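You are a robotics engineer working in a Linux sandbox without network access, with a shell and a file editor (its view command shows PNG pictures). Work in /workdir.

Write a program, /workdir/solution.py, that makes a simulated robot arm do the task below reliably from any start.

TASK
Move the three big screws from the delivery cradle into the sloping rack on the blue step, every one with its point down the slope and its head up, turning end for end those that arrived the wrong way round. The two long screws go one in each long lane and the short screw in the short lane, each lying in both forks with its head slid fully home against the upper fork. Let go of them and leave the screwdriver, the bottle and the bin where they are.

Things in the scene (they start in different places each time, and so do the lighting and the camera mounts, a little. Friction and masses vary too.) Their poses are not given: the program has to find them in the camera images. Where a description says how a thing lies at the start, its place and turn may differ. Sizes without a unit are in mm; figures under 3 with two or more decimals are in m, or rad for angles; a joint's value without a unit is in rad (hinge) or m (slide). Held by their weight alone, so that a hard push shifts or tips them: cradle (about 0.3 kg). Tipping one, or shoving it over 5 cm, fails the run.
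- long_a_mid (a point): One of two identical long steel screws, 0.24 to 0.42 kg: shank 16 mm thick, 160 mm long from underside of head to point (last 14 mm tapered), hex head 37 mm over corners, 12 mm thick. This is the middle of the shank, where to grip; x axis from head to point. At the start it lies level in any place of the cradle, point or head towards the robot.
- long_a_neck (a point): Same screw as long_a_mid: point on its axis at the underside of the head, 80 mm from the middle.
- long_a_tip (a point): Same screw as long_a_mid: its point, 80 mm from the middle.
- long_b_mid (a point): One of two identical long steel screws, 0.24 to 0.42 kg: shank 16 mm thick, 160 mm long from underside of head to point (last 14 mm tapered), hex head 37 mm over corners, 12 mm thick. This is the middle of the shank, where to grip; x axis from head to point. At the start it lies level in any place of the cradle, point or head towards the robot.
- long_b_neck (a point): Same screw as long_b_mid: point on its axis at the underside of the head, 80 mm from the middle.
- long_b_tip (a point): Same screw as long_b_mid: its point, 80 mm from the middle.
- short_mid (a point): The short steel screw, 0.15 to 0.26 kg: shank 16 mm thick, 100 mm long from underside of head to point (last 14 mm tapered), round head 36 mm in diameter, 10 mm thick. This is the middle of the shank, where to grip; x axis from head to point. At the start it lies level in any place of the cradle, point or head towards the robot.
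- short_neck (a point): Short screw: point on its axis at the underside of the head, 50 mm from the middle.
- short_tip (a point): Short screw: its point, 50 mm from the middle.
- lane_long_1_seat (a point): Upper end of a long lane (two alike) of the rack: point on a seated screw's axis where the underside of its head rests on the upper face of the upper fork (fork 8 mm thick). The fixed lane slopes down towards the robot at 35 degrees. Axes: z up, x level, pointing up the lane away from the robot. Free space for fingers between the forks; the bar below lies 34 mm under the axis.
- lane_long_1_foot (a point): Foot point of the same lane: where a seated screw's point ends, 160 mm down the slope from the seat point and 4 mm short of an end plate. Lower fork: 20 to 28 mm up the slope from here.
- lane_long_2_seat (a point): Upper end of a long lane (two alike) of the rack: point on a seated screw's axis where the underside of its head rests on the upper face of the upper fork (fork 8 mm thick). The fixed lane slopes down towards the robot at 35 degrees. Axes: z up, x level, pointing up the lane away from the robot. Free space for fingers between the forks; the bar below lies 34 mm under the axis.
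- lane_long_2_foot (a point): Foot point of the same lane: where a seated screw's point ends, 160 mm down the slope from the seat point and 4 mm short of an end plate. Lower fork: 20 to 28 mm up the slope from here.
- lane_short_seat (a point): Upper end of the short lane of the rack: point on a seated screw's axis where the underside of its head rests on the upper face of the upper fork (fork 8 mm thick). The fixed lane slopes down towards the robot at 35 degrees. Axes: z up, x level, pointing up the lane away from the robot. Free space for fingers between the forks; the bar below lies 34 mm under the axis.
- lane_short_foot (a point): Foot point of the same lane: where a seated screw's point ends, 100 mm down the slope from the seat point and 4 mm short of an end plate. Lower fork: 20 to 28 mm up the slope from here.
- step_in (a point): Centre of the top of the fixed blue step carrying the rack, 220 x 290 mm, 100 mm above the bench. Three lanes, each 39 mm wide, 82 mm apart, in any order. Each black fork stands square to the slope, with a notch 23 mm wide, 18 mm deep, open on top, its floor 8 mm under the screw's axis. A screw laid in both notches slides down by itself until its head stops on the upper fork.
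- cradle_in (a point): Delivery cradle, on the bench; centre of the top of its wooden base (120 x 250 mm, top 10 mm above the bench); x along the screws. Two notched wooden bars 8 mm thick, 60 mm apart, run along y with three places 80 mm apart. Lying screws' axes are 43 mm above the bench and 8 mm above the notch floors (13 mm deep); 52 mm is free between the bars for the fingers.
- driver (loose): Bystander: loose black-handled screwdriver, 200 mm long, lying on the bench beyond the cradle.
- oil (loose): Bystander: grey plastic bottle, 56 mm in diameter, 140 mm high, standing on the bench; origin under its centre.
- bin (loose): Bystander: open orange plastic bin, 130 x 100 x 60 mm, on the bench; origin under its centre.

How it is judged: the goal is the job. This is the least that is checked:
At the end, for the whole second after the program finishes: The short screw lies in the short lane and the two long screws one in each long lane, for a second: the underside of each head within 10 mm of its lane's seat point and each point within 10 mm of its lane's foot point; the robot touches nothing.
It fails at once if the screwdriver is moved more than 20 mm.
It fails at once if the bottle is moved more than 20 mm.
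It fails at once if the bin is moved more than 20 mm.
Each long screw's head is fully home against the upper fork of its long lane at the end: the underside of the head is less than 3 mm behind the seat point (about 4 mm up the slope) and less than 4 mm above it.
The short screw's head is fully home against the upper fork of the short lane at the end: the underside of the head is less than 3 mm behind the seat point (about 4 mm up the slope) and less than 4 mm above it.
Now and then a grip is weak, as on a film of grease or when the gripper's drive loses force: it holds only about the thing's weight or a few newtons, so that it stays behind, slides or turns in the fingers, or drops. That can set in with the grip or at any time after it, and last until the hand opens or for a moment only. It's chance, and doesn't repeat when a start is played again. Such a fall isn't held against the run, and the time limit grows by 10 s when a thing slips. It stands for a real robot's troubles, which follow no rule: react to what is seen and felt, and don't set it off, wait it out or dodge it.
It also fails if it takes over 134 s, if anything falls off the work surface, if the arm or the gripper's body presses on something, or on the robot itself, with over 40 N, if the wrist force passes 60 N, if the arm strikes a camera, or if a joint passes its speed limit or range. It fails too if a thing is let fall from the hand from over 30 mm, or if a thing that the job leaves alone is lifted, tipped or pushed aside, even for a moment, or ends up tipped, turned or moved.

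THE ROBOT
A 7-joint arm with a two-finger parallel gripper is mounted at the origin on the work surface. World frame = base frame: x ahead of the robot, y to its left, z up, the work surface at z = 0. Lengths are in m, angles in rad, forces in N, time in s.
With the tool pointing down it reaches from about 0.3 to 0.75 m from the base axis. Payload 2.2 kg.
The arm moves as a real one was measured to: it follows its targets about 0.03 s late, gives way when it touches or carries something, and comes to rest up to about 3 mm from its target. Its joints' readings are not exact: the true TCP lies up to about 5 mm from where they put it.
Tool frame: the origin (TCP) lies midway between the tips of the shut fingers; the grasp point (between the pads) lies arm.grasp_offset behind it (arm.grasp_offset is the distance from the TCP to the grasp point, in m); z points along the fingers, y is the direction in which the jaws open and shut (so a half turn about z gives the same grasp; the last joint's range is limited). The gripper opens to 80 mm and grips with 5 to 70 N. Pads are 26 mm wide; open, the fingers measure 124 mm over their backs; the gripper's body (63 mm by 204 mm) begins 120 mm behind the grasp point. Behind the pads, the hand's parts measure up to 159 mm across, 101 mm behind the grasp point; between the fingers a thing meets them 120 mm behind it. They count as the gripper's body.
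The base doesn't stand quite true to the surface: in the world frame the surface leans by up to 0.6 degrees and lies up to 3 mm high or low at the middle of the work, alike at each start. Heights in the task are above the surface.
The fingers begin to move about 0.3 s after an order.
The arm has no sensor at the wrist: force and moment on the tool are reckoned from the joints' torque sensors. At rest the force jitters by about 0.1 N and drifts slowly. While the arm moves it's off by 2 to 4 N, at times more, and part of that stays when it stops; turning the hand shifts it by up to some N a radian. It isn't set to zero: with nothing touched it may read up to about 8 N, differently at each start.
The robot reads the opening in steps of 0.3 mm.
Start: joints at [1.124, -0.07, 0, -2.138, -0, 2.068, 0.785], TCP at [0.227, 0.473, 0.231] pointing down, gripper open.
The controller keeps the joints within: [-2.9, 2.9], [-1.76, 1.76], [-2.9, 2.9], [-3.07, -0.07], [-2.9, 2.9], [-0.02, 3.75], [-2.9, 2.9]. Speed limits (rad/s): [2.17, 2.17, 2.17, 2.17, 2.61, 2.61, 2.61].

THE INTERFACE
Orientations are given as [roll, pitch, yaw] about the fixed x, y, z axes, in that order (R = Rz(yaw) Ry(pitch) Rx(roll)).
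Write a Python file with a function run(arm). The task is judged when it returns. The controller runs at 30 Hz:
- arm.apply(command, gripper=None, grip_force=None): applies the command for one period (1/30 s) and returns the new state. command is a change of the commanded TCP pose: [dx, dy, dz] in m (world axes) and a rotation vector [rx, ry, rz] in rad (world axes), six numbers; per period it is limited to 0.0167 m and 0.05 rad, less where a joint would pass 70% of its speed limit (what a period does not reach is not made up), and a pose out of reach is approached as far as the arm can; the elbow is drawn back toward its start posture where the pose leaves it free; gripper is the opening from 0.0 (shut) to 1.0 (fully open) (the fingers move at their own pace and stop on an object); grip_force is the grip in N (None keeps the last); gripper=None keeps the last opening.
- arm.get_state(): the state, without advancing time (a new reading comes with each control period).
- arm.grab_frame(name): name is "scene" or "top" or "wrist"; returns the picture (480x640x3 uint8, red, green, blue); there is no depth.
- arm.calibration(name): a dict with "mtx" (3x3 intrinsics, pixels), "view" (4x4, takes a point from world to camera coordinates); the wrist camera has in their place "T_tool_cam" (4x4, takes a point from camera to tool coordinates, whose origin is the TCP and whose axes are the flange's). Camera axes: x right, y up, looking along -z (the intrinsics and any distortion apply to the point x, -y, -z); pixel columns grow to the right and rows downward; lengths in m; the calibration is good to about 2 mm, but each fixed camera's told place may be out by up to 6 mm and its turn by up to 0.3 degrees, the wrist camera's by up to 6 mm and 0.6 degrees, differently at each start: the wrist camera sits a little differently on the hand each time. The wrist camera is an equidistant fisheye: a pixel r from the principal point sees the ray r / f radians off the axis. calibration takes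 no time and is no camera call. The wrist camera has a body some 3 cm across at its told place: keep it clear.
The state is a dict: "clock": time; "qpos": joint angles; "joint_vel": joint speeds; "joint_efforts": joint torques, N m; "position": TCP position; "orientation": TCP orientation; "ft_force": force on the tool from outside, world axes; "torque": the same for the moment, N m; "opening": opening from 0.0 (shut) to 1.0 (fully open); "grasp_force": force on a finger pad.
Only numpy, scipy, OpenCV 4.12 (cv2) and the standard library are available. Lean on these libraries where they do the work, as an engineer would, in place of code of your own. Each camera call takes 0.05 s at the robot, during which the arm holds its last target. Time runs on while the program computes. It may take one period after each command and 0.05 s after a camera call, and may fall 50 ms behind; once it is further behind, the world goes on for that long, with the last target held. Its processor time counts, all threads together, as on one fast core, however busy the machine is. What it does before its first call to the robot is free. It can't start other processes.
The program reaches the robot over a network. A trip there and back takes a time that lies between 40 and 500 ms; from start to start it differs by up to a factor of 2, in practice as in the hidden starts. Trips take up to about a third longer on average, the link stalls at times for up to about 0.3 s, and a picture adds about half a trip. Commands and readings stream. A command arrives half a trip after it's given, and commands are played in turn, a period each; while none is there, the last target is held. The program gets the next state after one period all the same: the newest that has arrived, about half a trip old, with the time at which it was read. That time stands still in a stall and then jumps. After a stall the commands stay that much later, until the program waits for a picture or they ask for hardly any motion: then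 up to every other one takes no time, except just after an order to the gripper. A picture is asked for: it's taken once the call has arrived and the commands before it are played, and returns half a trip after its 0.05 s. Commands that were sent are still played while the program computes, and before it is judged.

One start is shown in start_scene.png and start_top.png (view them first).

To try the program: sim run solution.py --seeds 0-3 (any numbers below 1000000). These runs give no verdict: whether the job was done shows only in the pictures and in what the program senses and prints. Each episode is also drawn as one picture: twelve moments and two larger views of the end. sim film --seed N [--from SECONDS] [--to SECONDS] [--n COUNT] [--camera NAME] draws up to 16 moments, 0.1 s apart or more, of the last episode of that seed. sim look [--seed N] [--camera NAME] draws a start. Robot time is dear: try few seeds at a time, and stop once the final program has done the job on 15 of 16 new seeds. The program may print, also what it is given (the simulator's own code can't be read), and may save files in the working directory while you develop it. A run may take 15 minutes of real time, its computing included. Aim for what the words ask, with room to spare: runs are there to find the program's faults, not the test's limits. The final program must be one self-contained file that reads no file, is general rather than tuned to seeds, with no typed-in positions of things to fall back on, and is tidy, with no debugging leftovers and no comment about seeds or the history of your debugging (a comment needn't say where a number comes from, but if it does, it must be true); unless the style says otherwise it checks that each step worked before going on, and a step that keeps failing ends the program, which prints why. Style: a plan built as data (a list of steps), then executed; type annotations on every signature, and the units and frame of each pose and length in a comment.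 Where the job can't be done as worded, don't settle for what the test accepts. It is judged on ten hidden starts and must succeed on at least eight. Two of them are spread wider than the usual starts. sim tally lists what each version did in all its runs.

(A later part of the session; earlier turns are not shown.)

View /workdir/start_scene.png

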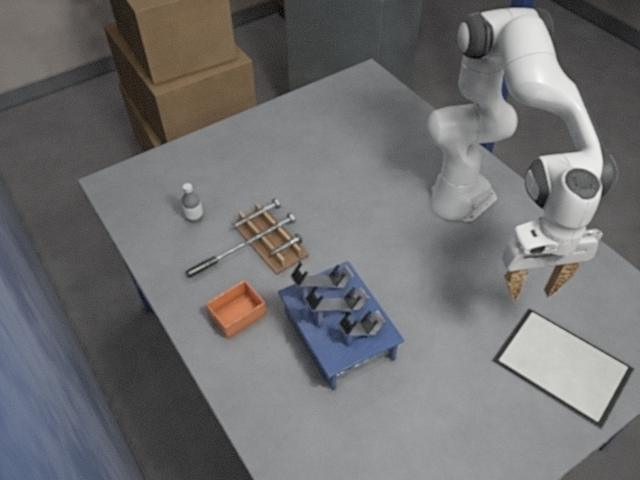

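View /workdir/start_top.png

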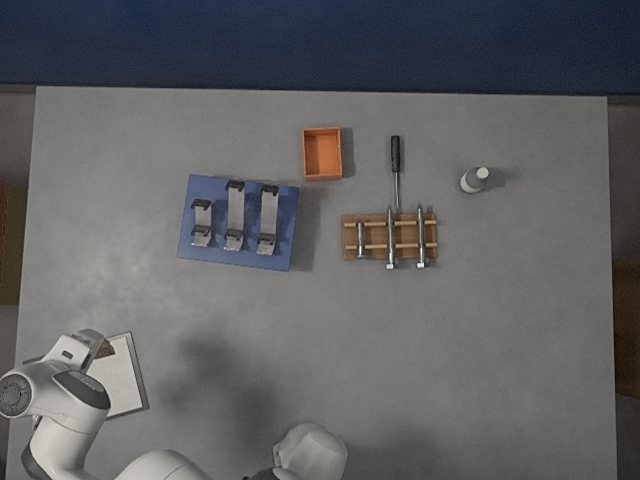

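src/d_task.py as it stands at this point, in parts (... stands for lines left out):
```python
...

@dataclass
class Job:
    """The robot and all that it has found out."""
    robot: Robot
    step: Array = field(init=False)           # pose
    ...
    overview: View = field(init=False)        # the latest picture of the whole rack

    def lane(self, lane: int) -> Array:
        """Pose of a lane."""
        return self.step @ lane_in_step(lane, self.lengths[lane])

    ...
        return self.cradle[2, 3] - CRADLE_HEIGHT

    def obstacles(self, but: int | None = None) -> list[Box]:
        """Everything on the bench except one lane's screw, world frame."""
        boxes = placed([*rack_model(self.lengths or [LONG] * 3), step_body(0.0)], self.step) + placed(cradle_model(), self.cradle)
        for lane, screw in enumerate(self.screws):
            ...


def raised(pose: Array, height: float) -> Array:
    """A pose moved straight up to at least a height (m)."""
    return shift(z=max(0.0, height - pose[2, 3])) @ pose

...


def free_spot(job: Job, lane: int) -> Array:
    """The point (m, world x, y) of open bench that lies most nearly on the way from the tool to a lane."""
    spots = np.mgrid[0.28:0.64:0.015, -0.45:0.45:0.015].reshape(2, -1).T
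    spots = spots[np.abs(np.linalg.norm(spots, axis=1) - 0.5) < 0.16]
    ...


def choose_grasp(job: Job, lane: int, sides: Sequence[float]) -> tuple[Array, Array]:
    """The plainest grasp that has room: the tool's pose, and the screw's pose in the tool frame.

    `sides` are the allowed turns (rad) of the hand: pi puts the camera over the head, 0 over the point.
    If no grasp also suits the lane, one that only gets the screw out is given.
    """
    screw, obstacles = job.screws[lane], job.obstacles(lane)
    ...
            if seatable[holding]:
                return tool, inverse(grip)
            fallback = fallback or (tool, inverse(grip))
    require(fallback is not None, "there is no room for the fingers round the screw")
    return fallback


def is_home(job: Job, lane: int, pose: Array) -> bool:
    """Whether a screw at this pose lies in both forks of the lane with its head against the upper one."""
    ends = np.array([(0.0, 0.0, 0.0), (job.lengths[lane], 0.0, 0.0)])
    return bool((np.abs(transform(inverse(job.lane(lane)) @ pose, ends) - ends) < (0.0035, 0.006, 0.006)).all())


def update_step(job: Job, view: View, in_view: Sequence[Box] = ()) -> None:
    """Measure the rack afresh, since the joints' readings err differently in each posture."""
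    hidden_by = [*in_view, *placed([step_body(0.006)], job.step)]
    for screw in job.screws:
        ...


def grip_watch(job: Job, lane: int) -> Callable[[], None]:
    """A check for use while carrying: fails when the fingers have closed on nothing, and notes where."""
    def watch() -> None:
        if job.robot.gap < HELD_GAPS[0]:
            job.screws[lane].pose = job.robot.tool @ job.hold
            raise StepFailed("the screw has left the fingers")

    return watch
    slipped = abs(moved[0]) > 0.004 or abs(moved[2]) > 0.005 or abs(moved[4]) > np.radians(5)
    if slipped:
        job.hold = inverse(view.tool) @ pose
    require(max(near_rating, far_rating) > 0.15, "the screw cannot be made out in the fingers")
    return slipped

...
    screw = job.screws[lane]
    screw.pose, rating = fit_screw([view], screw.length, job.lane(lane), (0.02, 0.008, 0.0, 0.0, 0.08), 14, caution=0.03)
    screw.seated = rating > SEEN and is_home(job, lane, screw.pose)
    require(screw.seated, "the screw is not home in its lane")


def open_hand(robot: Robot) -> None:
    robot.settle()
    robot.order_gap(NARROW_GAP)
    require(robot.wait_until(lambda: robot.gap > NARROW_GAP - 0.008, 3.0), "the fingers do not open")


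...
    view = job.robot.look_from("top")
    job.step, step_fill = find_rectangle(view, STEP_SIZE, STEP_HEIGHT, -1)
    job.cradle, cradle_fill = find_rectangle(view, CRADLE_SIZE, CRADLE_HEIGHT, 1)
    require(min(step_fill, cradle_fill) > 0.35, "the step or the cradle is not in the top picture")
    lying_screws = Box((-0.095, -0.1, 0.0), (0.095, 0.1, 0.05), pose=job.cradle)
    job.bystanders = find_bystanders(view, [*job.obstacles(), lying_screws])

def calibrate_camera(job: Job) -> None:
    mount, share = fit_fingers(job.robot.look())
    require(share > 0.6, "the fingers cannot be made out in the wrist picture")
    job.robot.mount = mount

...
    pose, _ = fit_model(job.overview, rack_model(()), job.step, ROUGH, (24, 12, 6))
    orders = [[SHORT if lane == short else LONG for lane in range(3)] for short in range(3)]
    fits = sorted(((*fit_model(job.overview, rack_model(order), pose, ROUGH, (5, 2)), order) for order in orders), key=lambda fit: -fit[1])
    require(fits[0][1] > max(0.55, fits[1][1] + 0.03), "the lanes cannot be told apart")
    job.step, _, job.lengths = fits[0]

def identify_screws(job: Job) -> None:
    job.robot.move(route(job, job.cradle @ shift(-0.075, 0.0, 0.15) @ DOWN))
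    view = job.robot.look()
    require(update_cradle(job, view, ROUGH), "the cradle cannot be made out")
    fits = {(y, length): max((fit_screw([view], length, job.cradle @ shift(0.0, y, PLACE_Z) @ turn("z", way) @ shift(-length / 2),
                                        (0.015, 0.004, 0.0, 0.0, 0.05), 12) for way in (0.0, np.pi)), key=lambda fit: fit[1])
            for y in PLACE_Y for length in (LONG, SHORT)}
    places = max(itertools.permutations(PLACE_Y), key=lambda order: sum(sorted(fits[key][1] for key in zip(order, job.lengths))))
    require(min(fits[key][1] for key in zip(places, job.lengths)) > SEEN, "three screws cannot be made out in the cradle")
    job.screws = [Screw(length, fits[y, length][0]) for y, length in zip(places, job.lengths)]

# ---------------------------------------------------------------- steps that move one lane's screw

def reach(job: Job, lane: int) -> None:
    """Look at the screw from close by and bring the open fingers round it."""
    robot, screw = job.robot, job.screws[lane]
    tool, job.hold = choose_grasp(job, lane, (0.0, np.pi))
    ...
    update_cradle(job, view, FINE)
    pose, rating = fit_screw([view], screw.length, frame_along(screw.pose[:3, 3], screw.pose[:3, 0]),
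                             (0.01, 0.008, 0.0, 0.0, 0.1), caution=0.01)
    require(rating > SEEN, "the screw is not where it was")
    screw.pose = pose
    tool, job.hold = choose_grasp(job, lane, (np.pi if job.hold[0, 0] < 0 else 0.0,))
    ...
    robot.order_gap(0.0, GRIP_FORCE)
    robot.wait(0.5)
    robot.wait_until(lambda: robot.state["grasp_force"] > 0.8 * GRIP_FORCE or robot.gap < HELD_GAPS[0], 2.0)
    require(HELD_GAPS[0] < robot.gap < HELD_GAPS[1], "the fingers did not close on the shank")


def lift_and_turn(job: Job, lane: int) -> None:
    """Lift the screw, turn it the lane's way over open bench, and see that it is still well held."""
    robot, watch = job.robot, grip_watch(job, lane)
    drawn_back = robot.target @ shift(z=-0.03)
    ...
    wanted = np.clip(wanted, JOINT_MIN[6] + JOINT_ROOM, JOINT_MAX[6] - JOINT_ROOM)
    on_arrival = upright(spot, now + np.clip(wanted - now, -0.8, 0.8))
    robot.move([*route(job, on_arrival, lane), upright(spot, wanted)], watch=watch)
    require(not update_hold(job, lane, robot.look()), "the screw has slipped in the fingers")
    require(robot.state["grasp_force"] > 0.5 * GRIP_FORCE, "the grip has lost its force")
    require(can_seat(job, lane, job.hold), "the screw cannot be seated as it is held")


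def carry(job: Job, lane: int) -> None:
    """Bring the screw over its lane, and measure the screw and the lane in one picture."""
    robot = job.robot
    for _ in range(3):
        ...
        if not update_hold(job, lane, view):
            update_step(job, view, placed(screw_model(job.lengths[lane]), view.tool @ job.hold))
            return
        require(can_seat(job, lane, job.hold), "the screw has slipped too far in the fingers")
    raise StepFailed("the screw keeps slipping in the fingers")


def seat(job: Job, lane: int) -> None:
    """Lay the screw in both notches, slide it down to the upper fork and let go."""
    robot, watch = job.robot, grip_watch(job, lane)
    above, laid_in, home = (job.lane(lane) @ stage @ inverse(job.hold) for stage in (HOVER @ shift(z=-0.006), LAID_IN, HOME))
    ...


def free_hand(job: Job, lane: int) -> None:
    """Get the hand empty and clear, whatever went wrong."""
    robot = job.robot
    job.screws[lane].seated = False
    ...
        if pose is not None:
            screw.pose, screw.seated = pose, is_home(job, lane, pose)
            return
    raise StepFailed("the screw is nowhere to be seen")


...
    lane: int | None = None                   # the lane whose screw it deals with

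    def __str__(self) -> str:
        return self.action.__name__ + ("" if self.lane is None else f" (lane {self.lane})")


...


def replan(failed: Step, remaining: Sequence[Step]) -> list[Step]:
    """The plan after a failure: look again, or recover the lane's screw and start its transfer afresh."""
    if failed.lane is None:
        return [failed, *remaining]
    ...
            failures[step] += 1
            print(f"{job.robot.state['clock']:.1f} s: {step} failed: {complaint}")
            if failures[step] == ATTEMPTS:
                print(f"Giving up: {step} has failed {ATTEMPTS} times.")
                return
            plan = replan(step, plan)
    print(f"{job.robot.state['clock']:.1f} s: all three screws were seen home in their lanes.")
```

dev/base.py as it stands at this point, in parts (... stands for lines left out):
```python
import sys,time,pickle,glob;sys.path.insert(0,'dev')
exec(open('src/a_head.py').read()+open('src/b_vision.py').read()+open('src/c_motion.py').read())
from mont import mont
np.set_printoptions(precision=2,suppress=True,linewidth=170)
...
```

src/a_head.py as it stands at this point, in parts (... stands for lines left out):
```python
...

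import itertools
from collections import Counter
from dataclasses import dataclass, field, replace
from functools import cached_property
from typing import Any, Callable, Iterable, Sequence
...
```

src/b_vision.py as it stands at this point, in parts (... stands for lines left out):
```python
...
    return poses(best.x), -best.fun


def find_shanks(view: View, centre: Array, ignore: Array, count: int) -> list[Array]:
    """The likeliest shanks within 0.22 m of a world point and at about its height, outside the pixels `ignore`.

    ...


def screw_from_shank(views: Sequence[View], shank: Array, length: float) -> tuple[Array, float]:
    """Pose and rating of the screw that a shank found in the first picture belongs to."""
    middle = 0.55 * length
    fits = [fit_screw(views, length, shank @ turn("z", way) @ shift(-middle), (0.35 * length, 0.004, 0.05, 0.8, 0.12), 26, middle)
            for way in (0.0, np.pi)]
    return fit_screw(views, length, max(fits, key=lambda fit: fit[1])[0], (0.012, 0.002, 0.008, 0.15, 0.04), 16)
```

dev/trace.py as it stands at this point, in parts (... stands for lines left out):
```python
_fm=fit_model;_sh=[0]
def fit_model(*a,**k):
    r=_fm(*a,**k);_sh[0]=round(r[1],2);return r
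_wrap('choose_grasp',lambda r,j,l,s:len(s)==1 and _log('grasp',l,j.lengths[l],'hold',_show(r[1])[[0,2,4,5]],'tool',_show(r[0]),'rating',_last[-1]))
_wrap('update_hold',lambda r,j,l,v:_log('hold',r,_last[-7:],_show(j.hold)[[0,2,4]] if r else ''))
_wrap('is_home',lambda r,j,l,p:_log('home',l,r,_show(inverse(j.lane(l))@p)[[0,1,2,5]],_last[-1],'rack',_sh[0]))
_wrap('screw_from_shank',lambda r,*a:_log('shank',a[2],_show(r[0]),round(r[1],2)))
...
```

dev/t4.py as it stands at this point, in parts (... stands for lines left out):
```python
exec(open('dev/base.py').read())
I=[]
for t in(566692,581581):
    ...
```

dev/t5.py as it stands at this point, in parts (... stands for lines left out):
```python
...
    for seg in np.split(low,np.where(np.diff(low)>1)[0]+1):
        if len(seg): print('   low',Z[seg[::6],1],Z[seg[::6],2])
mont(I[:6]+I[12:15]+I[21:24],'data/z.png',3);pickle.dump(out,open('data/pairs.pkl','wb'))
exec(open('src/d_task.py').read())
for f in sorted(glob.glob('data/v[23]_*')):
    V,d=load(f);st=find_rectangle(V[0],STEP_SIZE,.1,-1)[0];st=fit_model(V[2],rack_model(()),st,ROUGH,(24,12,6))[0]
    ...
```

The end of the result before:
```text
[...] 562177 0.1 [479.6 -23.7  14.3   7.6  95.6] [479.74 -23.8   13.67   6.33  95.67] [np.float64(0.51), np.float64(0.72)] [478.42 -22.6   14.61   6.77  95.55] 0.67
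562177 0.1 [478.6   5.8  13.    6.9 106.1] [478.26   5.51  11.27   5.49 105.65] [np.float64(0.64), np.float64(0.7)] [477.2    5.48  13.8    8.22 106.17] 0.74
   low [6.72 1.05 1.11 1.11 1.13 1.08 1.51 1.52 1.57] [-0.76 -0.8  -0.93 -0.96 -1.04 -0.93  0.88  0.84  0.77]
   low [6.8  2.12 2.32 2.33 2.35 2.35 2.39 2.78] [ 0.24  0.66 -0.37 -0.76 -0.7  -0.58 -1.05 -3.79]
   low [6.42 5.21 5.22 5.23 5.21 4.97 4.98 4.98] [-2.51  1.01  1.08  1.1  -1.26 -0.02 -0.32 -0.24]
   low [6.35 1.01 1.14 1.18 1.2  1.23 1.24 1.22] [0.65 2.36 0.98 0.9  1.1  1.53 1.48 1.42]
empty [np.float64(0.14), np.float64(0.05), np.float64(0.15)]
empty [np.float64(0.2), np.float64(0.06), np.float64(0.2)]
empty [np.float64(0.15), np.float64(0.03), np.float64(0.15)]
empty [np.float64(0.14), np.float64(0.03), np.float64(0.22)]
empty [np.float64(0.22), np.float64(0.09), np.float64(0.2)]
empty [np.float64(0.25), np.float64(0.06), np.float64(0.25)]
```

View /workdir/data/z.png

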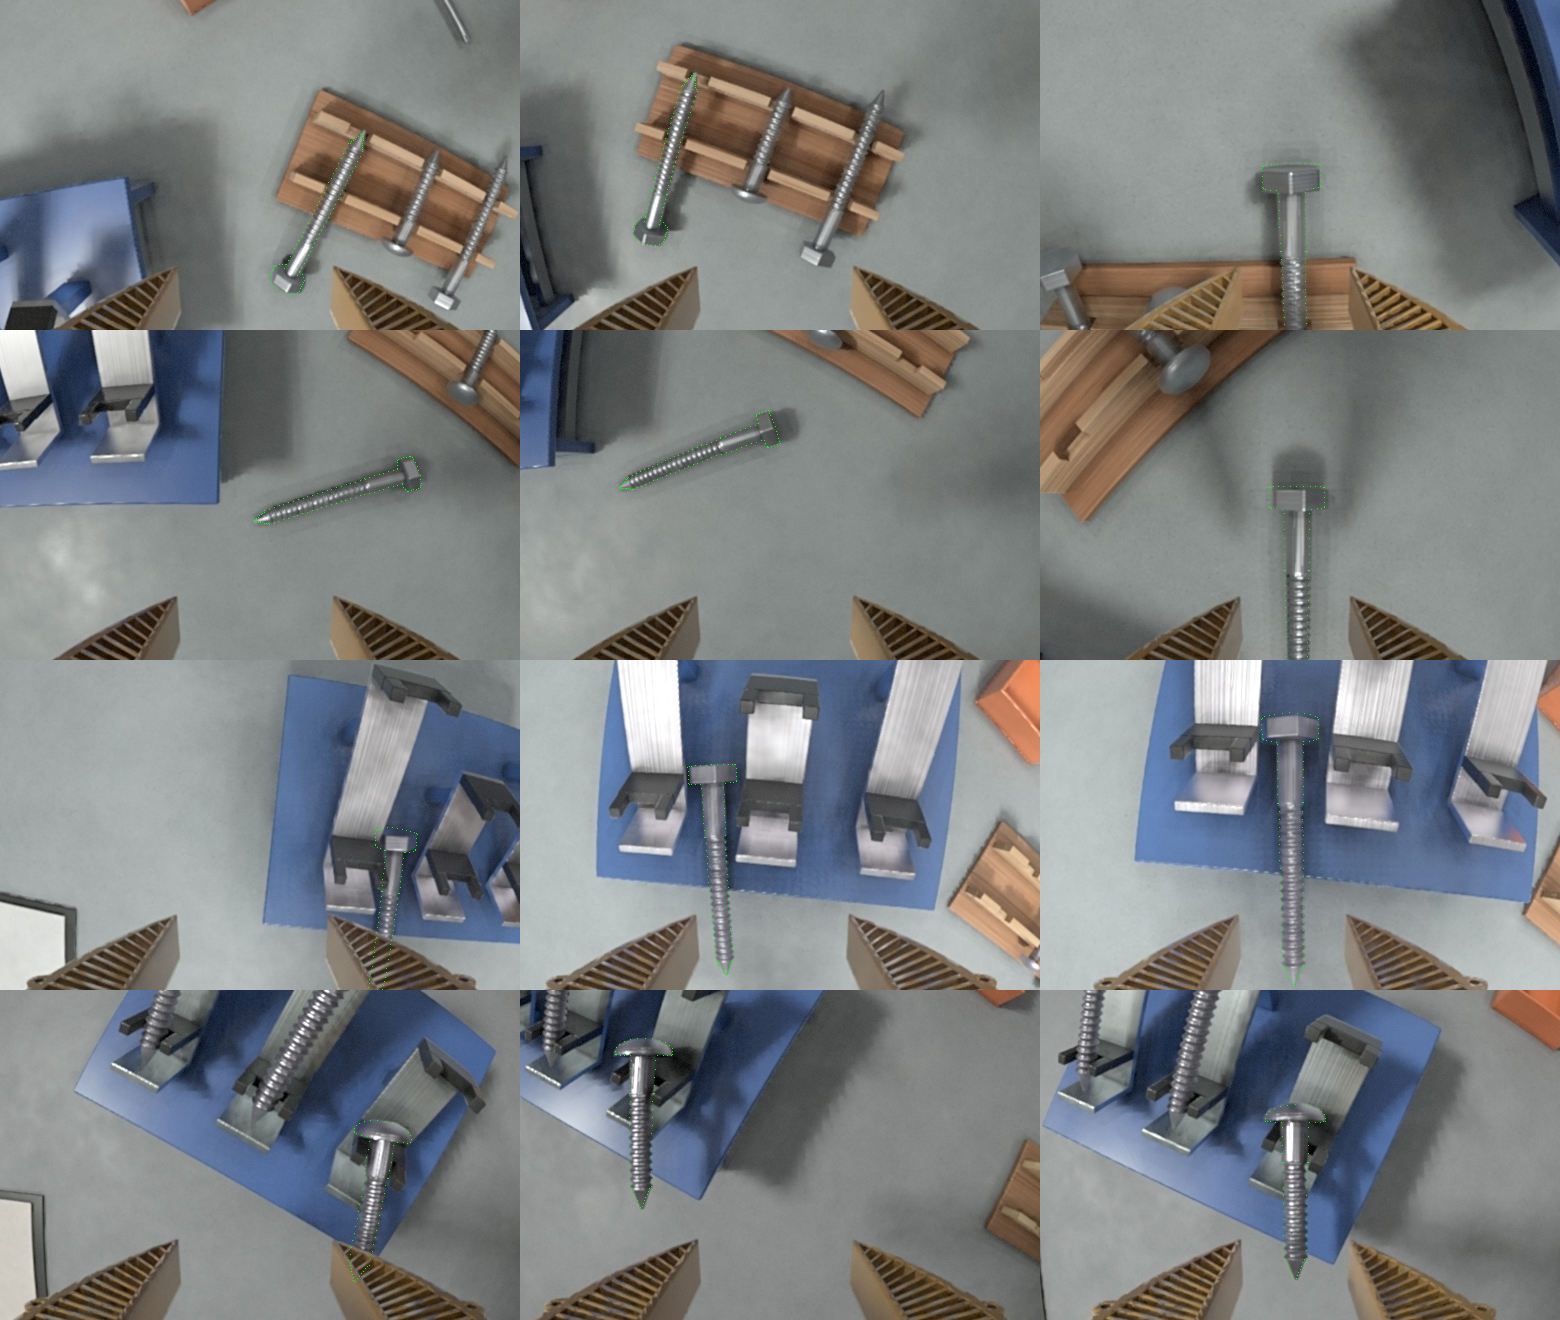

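```bash
cd /workdir; cat > src/d_task.py <<'E'
# ---------------------------------------------------------------- what is known, and the choices made from it

GRIP_FORCE = 40.0                             # N
WIDE_GAP, NARROW_GAP = 0.056, 0.034           # m between the pads: to look past them, to reach in
HELD_GAPS = (0.007, 0.020)                    # m, range of readings with a shank between the pads
BALANCE = {LONG: 0.055, SHORT: 0.028}         # m from under the head to the centre of mass
STAND_OFF = 0.060                             # m back along the fingers, to look before and after a grip
HOVER = shift(-0.006, 0.0, 0.035)             # poses of a carried screw, lane frame: above the lane,
LAID_IN = shift(-0.006, 0.0, 0.002)           # in both notches with the head clear of the upper fork,
HOME = shift(-0.001, 0.0, 0.001)              # and slid down to it
TURN_HEIGHT = 0.150                           # m, TCP, world: a screw hanging from the fingers clears the cradle
JOINT_ROOM = 0.10                             # rad kept from the joints' limits
SEEN, FOUND = 0.33, 0.42                      # least ratings of a screw: where it is expected, and anywhere
ROUGH = np.r_[0.02, 0.02, 0.006, 0.01, 0.01, 0.06]      # trust (m, rad) in a pose from the top picture
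FINE = np.r_[0.004, 0.004, 0.002, 0.005, 0.005, 0.015]  # and in one from an earlier wrist picture


@dataclass
class Screw:
    length: float                             # m
    pose: Array                               # where it was last known to be
    seated: bool = False


@dataclass
class Job:
    """The robot and all that it has found out."""
    robot: Robot
    step: Array = field(init=False)           # pose
    cradle: Array = field(init=False)         # pose
    bench: float = field(init=False)          # m, height of the bench, world frame
    lengths: list[float] = field(default_factory=lambda: [LONG] * 3)     # m, of each lane
    screws: list[Screw] = field(default_factory=list)                    # the one meant for each lane
    bystanders: list[Box] = field(default_factory=list)                  # world frame
    hold: Array = field(init=False)           # pose of the screw that is or will be in hand, tool frame
    overview: View = field(init=False)        # the latest picture of the whole rack

    def lane(self, lane: int) -> Array:
        """Pose of a lane."""
        return self.step @ lane_in_step(lane, self.lengths[lane])

    def obstacles(self, but: int | None = None) -> list[Box]:
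        """Everything on the bench except one lane's screw, world frame."""
        boxes = placed([*rack_model(self.lengths), step_body(0.0)], self.step) + placed(cradle_model(), self.cradle)
        for lane, screw in enumerate(self.screws):
            if lane != but:
                boxes += placed(screw_model(screw.length), screw.pose)
        return boxes + self.bystanders


def require(condition: bool, complaint: str, failure: type[StepFailed] = StepFailed) -> None:
    if not condition:
        raise failure(complaint)


def raised(pose: Array, height: float) -> Array:
    """A pose moved straight up to at least a height (m)."""
    return shift(z=max(0.0, height - pose[2, 3])) @ pose


def upright(position: Sequence[float], last_joint: float) -> Array:
    """Tool pose pointing down at a world position (m), turned as this angle (rad) of the last joint turns it."""
    return shift(*position) @ turn("z", np.arctan2(position[1], position[0]) - last_joint + np.pi / 4) @ DOWN


def route(job: Job, goal: Array, carrying: int | None = None) -> list[Array]:
    """Tool poses to a goal pose: up, across at the lowest height that is clear of everything, and down."""
    start, points, obstacles = job.robot.target, hand_points(job.robot.gap), job.obstacles(carrying)
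    margin, ceiling = 0.025, 0.38             # m
    if carrying is not None:
        in_hand = placed(screw_model(job.lengths[carrying]), job.hold)
        points = np.vstack([points, *(box.edges(0.008)[0] for box in in_hand)])
    first, last = (to_coordinates(pose, solve_joints(pose)[0]) for pose in (start, goal))
    for height in [*np.arange(min(start[2, 3], goal[2, 3]), ceiling, 0.025), ceiling]:
        first[2], last[2] = max(start[2, 3], height), max(goal[2, 3], height)
        poses = np.array([from_coordinates(between) for between in np.linspace(first, last, 20)])
        if clearance(transform(poses, points), obstacles, margin).min() >= margin:
            break
    return [raised(start, height), raised(goal, height), goal]


def free_spot(job: Job, lane: int) -> Array:
    """The point (m, world x, y) of open bench that lies most nearly on the way from the tool to a lane."""
    spots = np.mgrid[0.28:0.64:0.015, -0.45:0.45:0.015].reshape(2, -1).T
    spots = spots[np.abs(np.linalg.norm(spots, axis=1) - 0.5) < 0.16]
    room = clearance(np.c_[spots, np.full(len(spots), 0.01)][:, None], job.obstacles(lane), 0.125)
    way = sum(np.linalg.norm(spots - pose[:2, 3], axis=1) for pose in (job.robot.target, job.lane(lane)))
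    return spots[np.argmin(way - 20 * room)]


def can_seat(job: Job, lane: int, hold: Array, room: float) -> bool:
    """Whether a screw held so (pose in the tool frame) can be laid in its lane with `room` (m) round the hand."""
    laid_in, home = (job.lane(lane) @ stage @ inverse(hold) for stage in (LAID_IN, HOME))
    hand = transform(np.array([laid_in, home]), hand_points(NARROW_GAP))
    return (clearance(hand, job.obstacles(lane), room).min() >= room
            and min(solve_joints(pose)[1] for pose in (home, home @ shift(z=-STAND_OFF))) > JOINT_ROOM)


def grasp_options(length: float, sides: Sequence[float]) -> Array:
    """Ways to grip a screw, the plainest first.

    Columns: place along the shank (m), how much nearer the fingertips than the grasp point (m),
    lean along the screw, lean about it, and turn of the hand (rad; pi puts the camera over the head).
    """
    options = np.array(list(itertools.product(np.arange(0.018, length - 0.02, 0.004), (0.0, 0.005, 0.009, 0.012),
                                              np.radians([0, -15, 15, -30, 30]), np.radians([0, -12, 12, -25, 25]),
                                              sides)))
    return options[np.argsort(np.abs(options - (BALANCE[length], 0, 0, 0, np.pi)) @ (1.0, 2.0, 0.12, 0.08, 0.002))]


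def choose_grasp(job: Job, lane: int, sides: Sequence[float] = (0.0, np.pi)) -> tuple[Array, Array]:
    """The plainest grasp that has room: the tool's pose, and the screw's pose in the tool frame.

    If no grasp suits the lane as well, one is given that only gets the screw out.
    """
    screw, obstacles, room = job.screws[lane], job.obstacles(lane), 0.0045      # m
    lying = frame_along(screw.pose[:3, 3], screw.pose[:3, 0])
    points = np.vstack([hand_points(NARROW_GAP), *(finger_points(2 * SHANK_RADIUS, side) for side in (-1, 1))])
    options = grasp_options(screw.length, sides)
    fallback, reachable, seatable = None, {}, {}
    for batch in np.array_split(options, len(options) // 60):
        along, shallow, pitch, roll, side = batch.T
        zero = np.zeros(len(batch))
        grips = (nudge(np.c_[along, zero, zero, zero, pitch, zero]) @ nudge(np.c_[zero, zero, shallow, zero, zero, side])
                 @ DOWN @ inverse(job.robot.grasp_point))
        tools = lying @ nudge(np.c_[zero, zero, zero, roll, zero, zero]) @ grips
        hand = transform(tools, points)
        roomy = (clearance(hand, obstacles, room) >= room) & (hand[..., 2].min(1) > job.bench + 0.0015)
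        for option, tool, hold in zip(batch[roomy], tools[roomy], inverse(grips[roomy])):
            turning, holding = tuple(option[2:]), tuple(option[[0, 2, 4]])
            if turning not in reachable:
                reachable[turning] = min(solve_joints(tool @ shift(z=-back))[1] for back in (0, STAND_OFF)) > JOINT_ROOM
            if not reachable[turning]:
                continue
            if holding not in seatable:
                seatable[holding] = can_seat(job, lane, hold, 0.004)
            if seatable[holding]:
                return tool, hold
            fallback = fallback or (tool, hold)
    require(fallback is not None, "there is no room for the fingers round the screw")
    return fallback


def is_home(job: Job, lane: int, pose: Array) -> bool:
    """Whether a screw at this pose lies in both forks of the lane with its head against the upper one."""
    ends = np.outer((0.0, job.lengths[lane]), (1, 0, 0))
    errors = transform(inverse(job.lane(lane)) @ pose, ends) - ends       # m, lane frame
    return bool(errors[0, 0] > -0.0035 and np.abs(errors).max() < 0.006)


def update_step(job: Job, view: View, in_view: Sequence[Box] = ()) -> None:
    """Measure the rack afresh, since the joints' readings err differently in each posture."""
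    hidden_by = [*in_view, *placed([step_body(0.006)], job.step)]
    for screw in job.screws:
        if screw.seated:
            hidden_by += placed(screw_model(screw.length), screw.pose)
    pose, share = fit_model(view, rack_model(job.lengths), job.step, FINE, (12, 6, 3, 2), hidden_by)
    require(share > 0.35, "the rack cannot be made out")
    job.step = pose


def update_cradle(job: Job, view: View, spread: Array) -> bool:
    """Measure the cradle afresh, and carry over the screws that lie in it; False if it is not well in view."""
    if np.linalg.norm(view.camera[:2, 3] - job.cradle[:2, 3]) > 0.2:
        return False
    pose, _ = fit_model(view, cradle_model()[:1], job.cradle, spread, (24, 12, 6))
    pose, share = fit_model(view, cradle_model(), pose, spread, (5, 3, 2))
    if share < 0.55:
        return False
    for screw in job.screws:
        middle = (inverse(job.cradle) @ screw.pose @ shift(screw.length / 2))[:3, 3]
        if (np.abs(middle - (0.0, 0.0, PLACE_Z)) < (0.03, 0.1, 0.003)).all():
            screw.pose = pose @ inverse(job.cradle) @ screw.pose
    job.cradle = pose
    return True


def grip_watch(job: Job, lane: int) -> Callable[[], None]:
    """A check for use while carrying: fails when the fingers have closed on nothing, and notes where."""
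    def watch() -> None:
        if job.robot.gap < HELD_GAPS[0]:
            job.screws[lane].pose = job.robot.tool @ job.hold
            raise Slipped("the screw has left the fingers")

    return watch


def update_hold(job: Job, lane: int, view: View) -> float:
    """Measure how the screw sits in the fingers; gives how far (m) its ends have slipped, 0 if too little to tell."""
    grip_watch(job, lane)()
    length, expected = job.lengths[lane], view.tool @ job.hold
    pivot = (inverse(job.hold) @ job.robot.grasp_point)[0, 3]             # m along the shank
    near, near_rating = fit_screw([view], length, expected, (0.008, 0.001, 0.004, 0.15, 0.01), 12, pivot, 0.02)
    swung = [expected @ shift(pivot) @ turn("y", angle) @ shift(-pivot) for angle in np.radians(np.arange(-105, 46, 30))]
    far, far_rating = best_fit(fit_screw([view], length, guess, (0.3 * length, 0.001, 0.012, 0.3, 0.01), 16, pivot, 0.01)
                               for guess in swung)
    require(max(near_rating, far_rating) > 0.15, "the screw cannot be made out in the fingers", Slipped)
    pose = far if far_rating > near_rating + 0.1 else near
    slide, _, sink, _, swing, _ = np.abs(difference(shift(-pivot) @ inverse(expected) @ pose @ shift(pivot), np.eye(4)))
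    if slide < 0.004 and sink < 0.005 and swing < np.radians(5):
        return 0.0
    job.hold = inverse(view.tool) @ pose
    return max(slide, sink, swing * length / 2)


def check_seated(job: Job, lane: int, view: View) -> None:
    screw = job.screws[lane]
    screw.pose, rating = fit_screw([view], screw.length, job.lane(lane), (0.02, 0.008, 0, 0, 0.08), 14, caution=0.03)
    screw.seated = rating > SEEN and is_home(job, lane, screw.pose)
    require(screw.seated, "the screw is not home in its lane")


def open_hand(robot: Robot) -> None:
    robot.settle()
    robot.order_gap(NARROW_GAP)
    require(robot.wait_until(lambda: robot.gap > NARROW_GAP - 0.008, 3.0), "the fingers do not open")


def back_off(robot: Robot, distance: float) -> None:
    """Draw the hand back along its fingers (m), whatever it is pressing on."""
    robot.move([robot.target @ shift(z=-distance)], 0.12, np.inf)


# ---------------------------------------------------------------- steps that look the scene over

def locate_fixtures(job: Job) -> None:
    view = job.robot.look_from("top")
    job.step, step_fill = find_rectangle(view, STEP_SIZE, STEP_HEIGHT, -1)
    job.cradle, cradle_fill = find_rectangle(view, CRADLE_SIZE, CRADLE_HEIGHT, 1)
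    require(min(step_fill, cradle_fill) > 0.35, "the step or the cradle is not in the top picture")
    lying_screws = Box((-0.095, -0.1, 0.0), (0.095, 0.1, 0.05), pose=job.cradle)
    job.bystanders = find_bystanders(view, [*job.obstacles(), lying_screws])


def calibrate_camera(job: Job) -> None:
    mount, share = fit_fingers(job.robot.look())
    require(share > 0.6, "the fingers cannot be made out in the wrist picture")
    job.robot.mount = mount


def view_rack(job: Job) -> None:
    job.robot.order_gap(STROKE)
    job.robot.move(route(job, job.step @ shift(-0.05, 0.0, 0.21) @ DOWN))
    job.overview = job.robot.look()


def identify_lanes(job: Job) -> None:
    view_rack(job)
    rough, _ = fit_model(job.overview, rack_model(()), job.step, ROUGH, (24, 12, 6))
    orders = [[SHORT if lane == short else LONG for lane in range(3)] for short in range(3)]
    poses, shares = zip(*(fit_model(job.overview, rack_model(order), rough, ROUGH, (5, 2)) for order in orders))
    _, second, best = np.argsort(shares)
    job.step = poses[best]
    require(shares[best] > max(0.55, shares[second] + 0.03), "the lanes cannot be told apart")
    job.lengths = orders[best]


def identify_screws(job: Job) -> None:
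    job.robot.move(route(job, job.cradle @ shift(-0.075, 0.0, 0.15) @ DOWN))
    view = job.robot.look()
    require(update_cradle(job, view, ROUGH), "the cradle cannot be made out")
    job.bench = job.cradle[2, 3] - CRADLE_HEIGHT
    poses, ratings = {}, {}
    for y, length in itertools.product(PLACE_Y, (LONG, SHORT)):
        guesses = [job.cradle @ shift(0.0, y, PLACE_Z) @ turn("z", way) @ shift(-length / 2) for way in (0.0, np.pi)]
        poses[y, length], ratings[y, length] = best_fit(fit_screw([view], length, guess, (0.015, 0.004, 0, 0, 0.05), 12)
                                                        for guess in guesses)
    chosen = max((list(zip(places, job.lengths)) for places in itertools.permutations(PLACE_Y)),
                 key=lambda pairs: sum(sorted(ratings[pair] for pair in pairs)))
    require(min(ratings[pair] for pair in chosen) > SEEN, "three screws cannot be made out in the cradle")
    job.screws = [Screw(length, poses[y, length]) for y, length in chosen]


# ---------------------------------------------------------------- steps that move one lane's screw

def reach(job: Job, lane: int) -> None:
    """Look at the screw from close by and bring the open fingers round it."""
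    robot, screw = job.robot, job.screws[lane]
    tool, hold = choose_grasp(job, lane)
    robot.order_gap(WIDE_GAP)
    robot.move(route(job, tool @ shift(z=-STAND_OFF)))
    view = robot.look()
    update_cradle(job, view, FINE)
    pose, rating = fit_screw([view], screw.length, frame_along(screw.pose[:3, 3], screw.pose[:3, 0]),
                             (0.01, 0.008, 0, 0, 0.1), caution=0.01)
    require(rating > SEEN, "the screw is not where it was")
    screw.pose = pose
    tool, job.hold = choose_grasp(job, lane, [np.pi if hold[0, 0] < 0 else 0.0])
    robot.order_gap(NARROW_GAP)
    robot.move([tool @ shift(z=-0.04), tool], 0.07, 12.0)


def grip(job: Job, lane: int) -> None:
    robot = job.robot
    robot.order_gap(0.0, GRIP_FORCE)
    robot.wait(0.5)
    robot.wait_until(lambda: robot.state["grasp_force"] > 0.8 * GRIP_FORCE or robot.gap < HELD_GAPS[0], 2.0)
    require(HELD_GAPS[0] < robot.gap < HELD_GAPS[1], "the fingers did not close on the shank")


def lift_and_turn(job: Job, lane: int) -> None:
    """Lift the screw, turn it the lane's way over open bench, and see that it is still well held."""
    robot, watch = job.robot, grip_watch(job, lane)
    drawn_back = robot.target @ shift(z=-0.03)
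    robot.move([drawn_back, raised(drawn_back, TURN_HEIGHT)], 0.2, watch=watch)
    spot = (*free_spot(job, lane), TURN_HEIGHT)
    now, wanted = (solve_joints(pose)[0][6] for pose in (robot.target, job.lane(lane) @ HOVER @ inverse(job.hold)))
    wanted = np.clip(wanted, JOINT_MIN[6] + JOINT_ROOM, JOINT_MAX[6] - JOINT_ROOM)
    on_arrival = upright(spot, now + np.clip(wanted - now, -0.8, 0.8))
    robot.move([*route(job, on_arrival, lane), upright(spot, wanted)], watch=watch)
    require(update_hold(job, lane, robot.look()) < 0.015, "the screw has slipped in the fingers", Slipped)
    require(robot.state["grasp_force"] > 0.5 * GRIP_FORCE, "the grip has lost its force")
    require(can_seat(job, lane, job.hold, 0.002), "the screw cannot be seated as it is held")


def carry(job: Job, lane: int) -> None:
    """Bring the screw over its lane, and measure the screw and the lane in one picture."""
    robot = job.robot
    for _ in range(3):
        robot.move(route(job, job.lane(lane) @ HOVER @ inverse(job.hold), lane), watch=grip_watch(job, lane))
        view = robot.look()
        if update_hold(job, lane, view) == 0.0:
            update_step(job, view, placed(screw_model(job.lengths[lane]), view.tool @ job.hold))
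            return
        require(can_seat(job, lane, job.hold, 0.002), "the screw has slipped too far in the fingers", Slipped)
    raise Slipped("the screw keeps slipping in the fingers")


def seat(job: Job, lane: int) -> None:
    """Lay the screw in both notches, slide it down to the upper fork and let go."""
    for stages in ((HOVER @ shift(z=-0.006), LAID_IN), (HOME,)):
        job.robot.move([job.lane(lane) @ stage @ inverse(job.hold) for stage in stages], 0.035, 18.0, grip_watch(job, lane))
    open_hand(job.robot)
    job.screws[lane].pose = job.lane(lane)


def withdraw(job: Job, lane: int) -> None:
    back_off(job.robot, STAND_OFF)
    job.robot.order_gap(WIDE_GAP)
    view = job.robot.look()
    update_step(job, view, placed(screw_model(job.lengths[lane]), job.lane(lane)))
    check_seated(job, lane, view)


def audit(job: Job, lane: int) -> None:
    """See that the screw is still home after all the others have gone in."""
    update_step(job, job.overview)
    check_seated(job, lane, job.overview)


# ---------------------------------------------------------------- steps that recover a screw

def lay_down(job: Job, lane: int) -> None:
    """Bring the screw in hand down on open bench, swinging it flat about whichever end hangs lower."""
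    robot, screw, watch = job.robot, job.screws[lane], grip_watch(job, lane)
    over = upright((*free_spot(job, lane), TURN_HEIGHT), np.clip(robot.state["qpos"][6], -2.6, 2.6))
    robot.move(route(job, over, lane), 0.2, watch=watch)
    ends = transform(job.hold, np.outer((-0.012, screw.length), (1, 0, 0))) - robot.grasp_point[:3, 3]    # tool frame
    low = ends[ends[:, 2].argmax()]
    lever, away = np.linalg.norm(low), -np.sign(low[0]) * over[:3, 0]     # m; level direction, world frame
    landed = shift(z=job.bench + 0.005 - TURN_HEIGHT) @ over
    arc = [shift(*lever * ((np.cos(angle) - 0.6) * away + (0.0, 0.0, np.sin(angle)))) @ landed
           for angle in np.linspace(np.pi / 2, 0, 7)]
    with suppress(StepFailed):                # if it jams or slides out on the way, it is on the bench already
        robot.move(arc, 0.08, 30.0, watch)
    screw.pose = frame_along(robot.target[:3, 3], away) @ shift(-screw.length / 2)


def free_hand(job: Job, lane: int) -> None:
    """Get the hand empty and clear, whatever went wrong."""
    robot = job.robot
    job.screws[lane].seated = False
    if HELD_GAPS[0] < robot.gap < HELD_GAPS[1]:
        back_off(robot, 0.02)
        lay_down(job, lane)
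        open_hand(robot)
    elif robot.state["grasp_force"] > 1.0:    # closed on something else
        robot.order_gap(min(robot.gap + 0.015, STROKE))
        robot.wait(1.0)
    back_off(robot, 0.035)
    robot.settle()
    require(robot.state["grasp_force"] < 1.0, "the hand is not empty")
    robot.target = robot.tool


def at_rest(job: Job, lane: int, views: Sequence[View], pose: Array, rating: float) -> Array:
    """A found screw's pose, set down on the bench, in the cradle or in its lane if that fits the pictures as well."""
    length = job.lengths[lane]
    neck, shoulder = transform(pose, np.outer((0.0, length - CONE), (1, 0, 0)))
    guesses = [job.lane(lane)]
    for heights in (job.bench + np.array([HEAD_RADIUS[length], SHANK_RADIUS]), [job.cradle[2, 3] + PLACE_Z] * 2):
        first, second = np.c_[[neck[:2], shoulder[:2]], heights]
        guesses.append(frame_along(first, second - first))
    rest, rest_rating = best_fit(fit_screw(views, length, guess, (0.006, 0.005, 0, 0, 0.05), 12) for guess in guesses)
    return rest if rest_rating > rating - 0.07 and np.linalg.norm(rest[:3, 3] - neck) < 0.02 else pose


def pick_out(job: Job, lane: int, views: Sequence[View], centre: Array) -> Array | None:
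    """Pose of a lane's screw in two pictures, round `centre` (m, world x, y), or None."""
    wanted = job.lengths[lane]
    lengths, unmoved = {wanted}, []
    for other in job.screws[:lane] + job.screws[lane + 1:]:
        axis = transform(other.pose, np.outer(np.linspace(0, other.length, 3), (1, 0, 0)))
        showing = [view for view in views if sample(view.clear, view.project(axis), 0).all()]
        if showing and fit_screw(showing, other.length, other.pose, (0.006, 0.005, 0.003, 0, 0.04), 10)[1] < SEEN:
            lengths.add(other.length)
        else:
            unmoved += placed(screw_model(other.length), other.pose)
    x, y = np.divide(STEP_SIZE, 2)
    rack = Box((-x, -y, 0.0), (x, y, 0.14), pose=job.step)
    best, best_rating = None, FOUND
    for first, second in (views, views[::-1]):
        known = cover(first, unmoved, 2)
        shanks = find_shanks(first, np.r_[centre, 0.035], known, 4)
        if np.linalg.norm(centre - job.step[:2, 3]) < 0.25:
            shanks += find_shanks(first, np.r_[centre, STEP_HEIGHT + 0.06], known | ~cover(first, [rack], 0), 4)
        for shank in sorted(shanks, key=lambda shank: -glance(first, shank, wanted))[:3]:
            fits = {length: screw_from_shank(views, shank, length) for length in lengths}
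            pose, rating = fits[wanted]
            middle = (pose @ shift(wanted / 2))[:3, 3]
            if rating < best_fit(fits.values())[1] or middle[2] < job.bench:
                continue
            beside_bystander = clearance(middle[None, None], job.bystanders, 0.01)[0] < 0.01
            doubt = 0.15 if beside_bystander else 0.0             # the screwdriver looks somewhat like a screw
            if rating - doubt > best_rating:
                best, best_rating = at_rest(job, lane, views, pose, rating), rating - doubt
            if best_rating > FOUND + 0.2:
                return best
    return best


def search(job: Job, lane: int) -> None:
    """Find the screw in pairs of wrist pictures, taken round the place where it was lost."""
    robot, screw = job.robot, job.screws[lane]
    lost = (screw.pose @ shift(screw.length / 2))[:2, 3]
    azimuth = np.arctan2(lost[1], lost[0])
    robot.order_gap(STROKE)
    for outwards, height in ((0.0, 0.20), (-0.12, 0.30), (0.12, 0.30)):       # m from the base; TCP above it
        views = []
        for side in (1, -1):
            radius = np.clip(np.linalg.norm(lost) + outwards - 0.09 + 0.025 * side, 0.27, 0.64)
            poses = np.array([turn("z", azimuth) @ shift(radius, 0.08 * side, z) @ DOWN for z in np.arange(height, 0.35, 0.025)])
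            room = clearance(transform(poses, hand_points(STROKE)), job.obstacles(lane), 0.05)
            robot.move(route(job, poses[room.argmax()]))
            views.append(robot.look())
        any(update_cradle(job, view, ROUGH) for view in views)
        pose = pick_out(job, lane, views, lost + outwards * unit(lost))
        if pose is not None:
            screw.pose, screw.seated = pose, is_home(job, lane, pose)
            return
    raise StepFailed("the screw is nowhere to be seen")


# ---------------------------------------------------------------- the plan

@dataclass(frozen=True)
class Step:
    action: Callable[..., None]               # raises StepFailed if its check does not pass
    lane: int | None = None                   # the lane whose screw it deals with

    def __str__(self) -> str:
        return self.action.__name__ + ("" if self.lane is None else f" (lane {self.lane})")


SURVEY = [Step(locate_fixtures), Step(calibrate_camera), Step(identify_lanes), Step(identify_screws)]
TRANSFER = (reach, grip, lift_and_turn, carry, seat, withdraw)
RECOVERY = (free_hand, search)
FINAL_CHECK = [Step(view_rack), *(Step(audit, lane) for lane in range(3))]
PLAN = [*SURVEY, *(Step(action, lane) for lane in (2, 1, 0) for action in TRANSFER), *FINAL_CHECK]
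ATTEMPTS = 4                                  # failures of one step that end the program
TIME_LIMIT, TIME_PER_SLIP, RECOVERY_TIME = 134.0, 10.0, 18.0      # s; no recovery is quicker than the last


def replan(failed: Step, remaining: Sequence[Step]) -> list[Step]:
    """The plan after a failure: look again, or recover the lane's screw and start its transfer afresh."""
    if failed.lane is None:
        return [failed, *remaining]
    other_lanes = [step for step in remaining if step.lane != failed.lane and step not in FINAL_CHECK]
    return [*(Step(action, failed.lane) for action in RECOVERY + TRANSFER), *other_lanes, *FINAL_CHECK]


def run(arm: Any) -> None:
    """Work through the plan, mending it where a step fails."""
    job, plan, failures, deadline = Job(Robot(arm)), list(PLAN), Counter(), TIME_LIMIT
    while plan:
        step = plan.pop(0)
        if step.action in TRANSFER and job.screws[step.lane].seated:
            continue
        try:
            step.action(*((job,) if step.lane is None else (job, step.lane)))
        except StepFailed as complaint:
            clock = job.robot.state["clock"]
            print(f"{clock:.1f} s: {step} failed: {complaint}")
            failures[step] += 1
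            deadline += TIME_PER_SLIP * isinstance(complaint, Slipped)
            if failures[step] == ATTEMPTS:
                print(f"Giving up: {step} has failed {ATTEMPTS} times.")
                return
            if clock + RECOVERY_TIME > deadline:
                print("Giving up: there is no time left to put it right.")
                return
            plan = replan(step, plan)
    print(f"{job.robot.state['clock']:.1f} s: all three screws were seen home in their lanes.")
E
python3 - <<'E'
s=open('src/a_head.py').read()
s=s.replace("from dataclasses","from contextlib import suppress\nfrom dataclasses").replace('''felt."""
''','''felt."""


class Slipped(StepFailed):
    """The screw moved in the fingers, or left them."""
''')
open('src/a_head.py','w').write(s)
s=open('src/b_vision.py').read()
s=s.replace("def find_shanks",'''def best_fit(fits: Iterable[tuple[Array, float]]) -> tuple[Array, float]:
    """Of several (pose, rating), the one rated highest."""
    return max(fits, key=lambda fit: fit[1])


def find_shanks''')
a=s.index("    fits = [fit_screw(views, length, shank")
s=s[:a]+'''    pose, rating = best_fit(fit_screw(views, length, shank @ turn("z", way) @ shift(-middle),
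                                      (0.35 * length, 0.004, 0.05, 0.8, 0.12), 26, middle) for way in (0.0, np.pi))
    for limits in ((0.015, 0.005, 0.02, 0.25, 0.06), (0.005, 0.002, 0.008, 0.1, 0.03)):
        pose, rating = fit_screw(views, length, pose, limits)
    return pose, rating


'''
s=s.replace("a shank found in the first picture belongs to","a shank (pose, from `find_shanks`) belongs to")
open('src/b_vision.py','w').write(s)
s=open('dev/trace.py').read()
s=s.replace("lambda r,j,l,s:len(s)==1","lambda r,j,l,s=():len(s)==1").replace("_log('hold',r,","_log('hold',round(r,3),")
open('dev/trace.py','w').write(s)
E
cat > dev/t6.py <<'E'
exec(open('dev/base.py').read()+open('src/d_task.py').read())
rng=np.random.default_rng(1);bad=Counter();N=0;T=[]
class R: grasp_point=shift(z=-.0189);gap=.056
def worst(start,poses):
    ks=[to_coordinates(p,solve_joints(p)[0]) for p in(start,*poses)]
    return min(solve_joints(from_coordinates(c))[1] for a,b in zip(ks,ks[1:]) for c in np.linspace(a,b,4))
while N<70:
    j=Job(R());sx,sy=rng.uniform([.42,.05],[.69,.33]);j.step=shift(sx,sy,.1)@turn('z',rng.uniform(-.4,.6))
    cx,cy=rng.uniform([.38,-.36],[.65,-.06]);j.cradle=shift(cx,cy,.01)@turn('z',np.arctan2(cy,cx)+rng.uniform(-.75,.75));j.bench=0
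    if clearance(transform(j.cradle,Box((-.1,-.125,0),(.1,.125,.03)).edges(.01)[0])[None],placed([step_body(0)],j.step),.1)[0]<.015:continue
    N+=1;j.lengths=list(rng.permutation([LONG,LONG,SHORT]))
    j.screws=[Screw(L,j.cradle@shift(rng.uniform(-.004,.004),y,PLACE_Z)@turn('z',np.pi*(rng.random()<.3))@shift(-L/2)) for L,y in zip(j.lengths,rng.permutation(PLACE_Y))]
    tag=(show(j.step)[[0,1,5]].round(),show(j.cradle)[[0,1,5]].round())
    j.robot.target=j.cradle@shift(-.075,0,.15)@DOWN
    r=min(solve_joints(p)[1] for p in(j.robot.target,j.step@shift(-.05,0,.21)@DOWN))
    if r<.02:print('view',tag,r)
    for l in(2,1,0):
        t=time.process_time()
        try:g,j.hold=choose_grasp(j,l)
        except StepFailed:print('nograsp',tag);continue
        T.append(time.process_time()-t)
        if not can_seat(j,l,j.hold,.002):print('noseat',tag,l,j.lengths[l]);continue
        w1=worst(j.robot.target,route(j,g@shift(z=-.06)));j.robot.target=raised(g,.15);sp=(*free_spot(j,l),.15);hv=j.lane(l)@HOVER@inverse(j.hold)
        j.robot.target=upright(sp,np.clip(solve_joints(hv)[0][6],-2.8,2.8));ro=route(j,hv,l);w2=worst(j.robot.target,ro)
        room=clearance(np.array([[[*sp[:2],.01]]]),j.obstacles(l),.2)[0]
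        if min(w1,w2)<0.01 or room<.12:print('path',tag,l,round(w1,2),round(w2,2),room.round(3),ro[0][2,3].round(3))
        bad[round(show(j.hold)[4])]+=1
        j.robot.target=hv@shift(z=-.025);j.screws[l].pose=j.lane(l)
print(bad,max(T))
E
export OMP_NUM_THREADS=1; python3 dev/t6.py
```

```text
path (array([460., 320.,   0.]), array([ 460., -106.,  -45.])) 2 0.47 0.63 0.114 0.3
path (array([460., 320.,   0.]), array([ 460., -106.,  -45.])) 1 0.31 0.31 0.115 0.225
path (array([502., 140.,  12.]), array([ 448., -193.,   -0.])) 1 0.24 0.27 0.117 0.275
path (array([502., 140.,  12.]), array([ 448., -193.,   -0.])) 0 0.25 0.27 0.117 0.275
Counter({0: 208, -15: 2}) 0.2436179540000012
```

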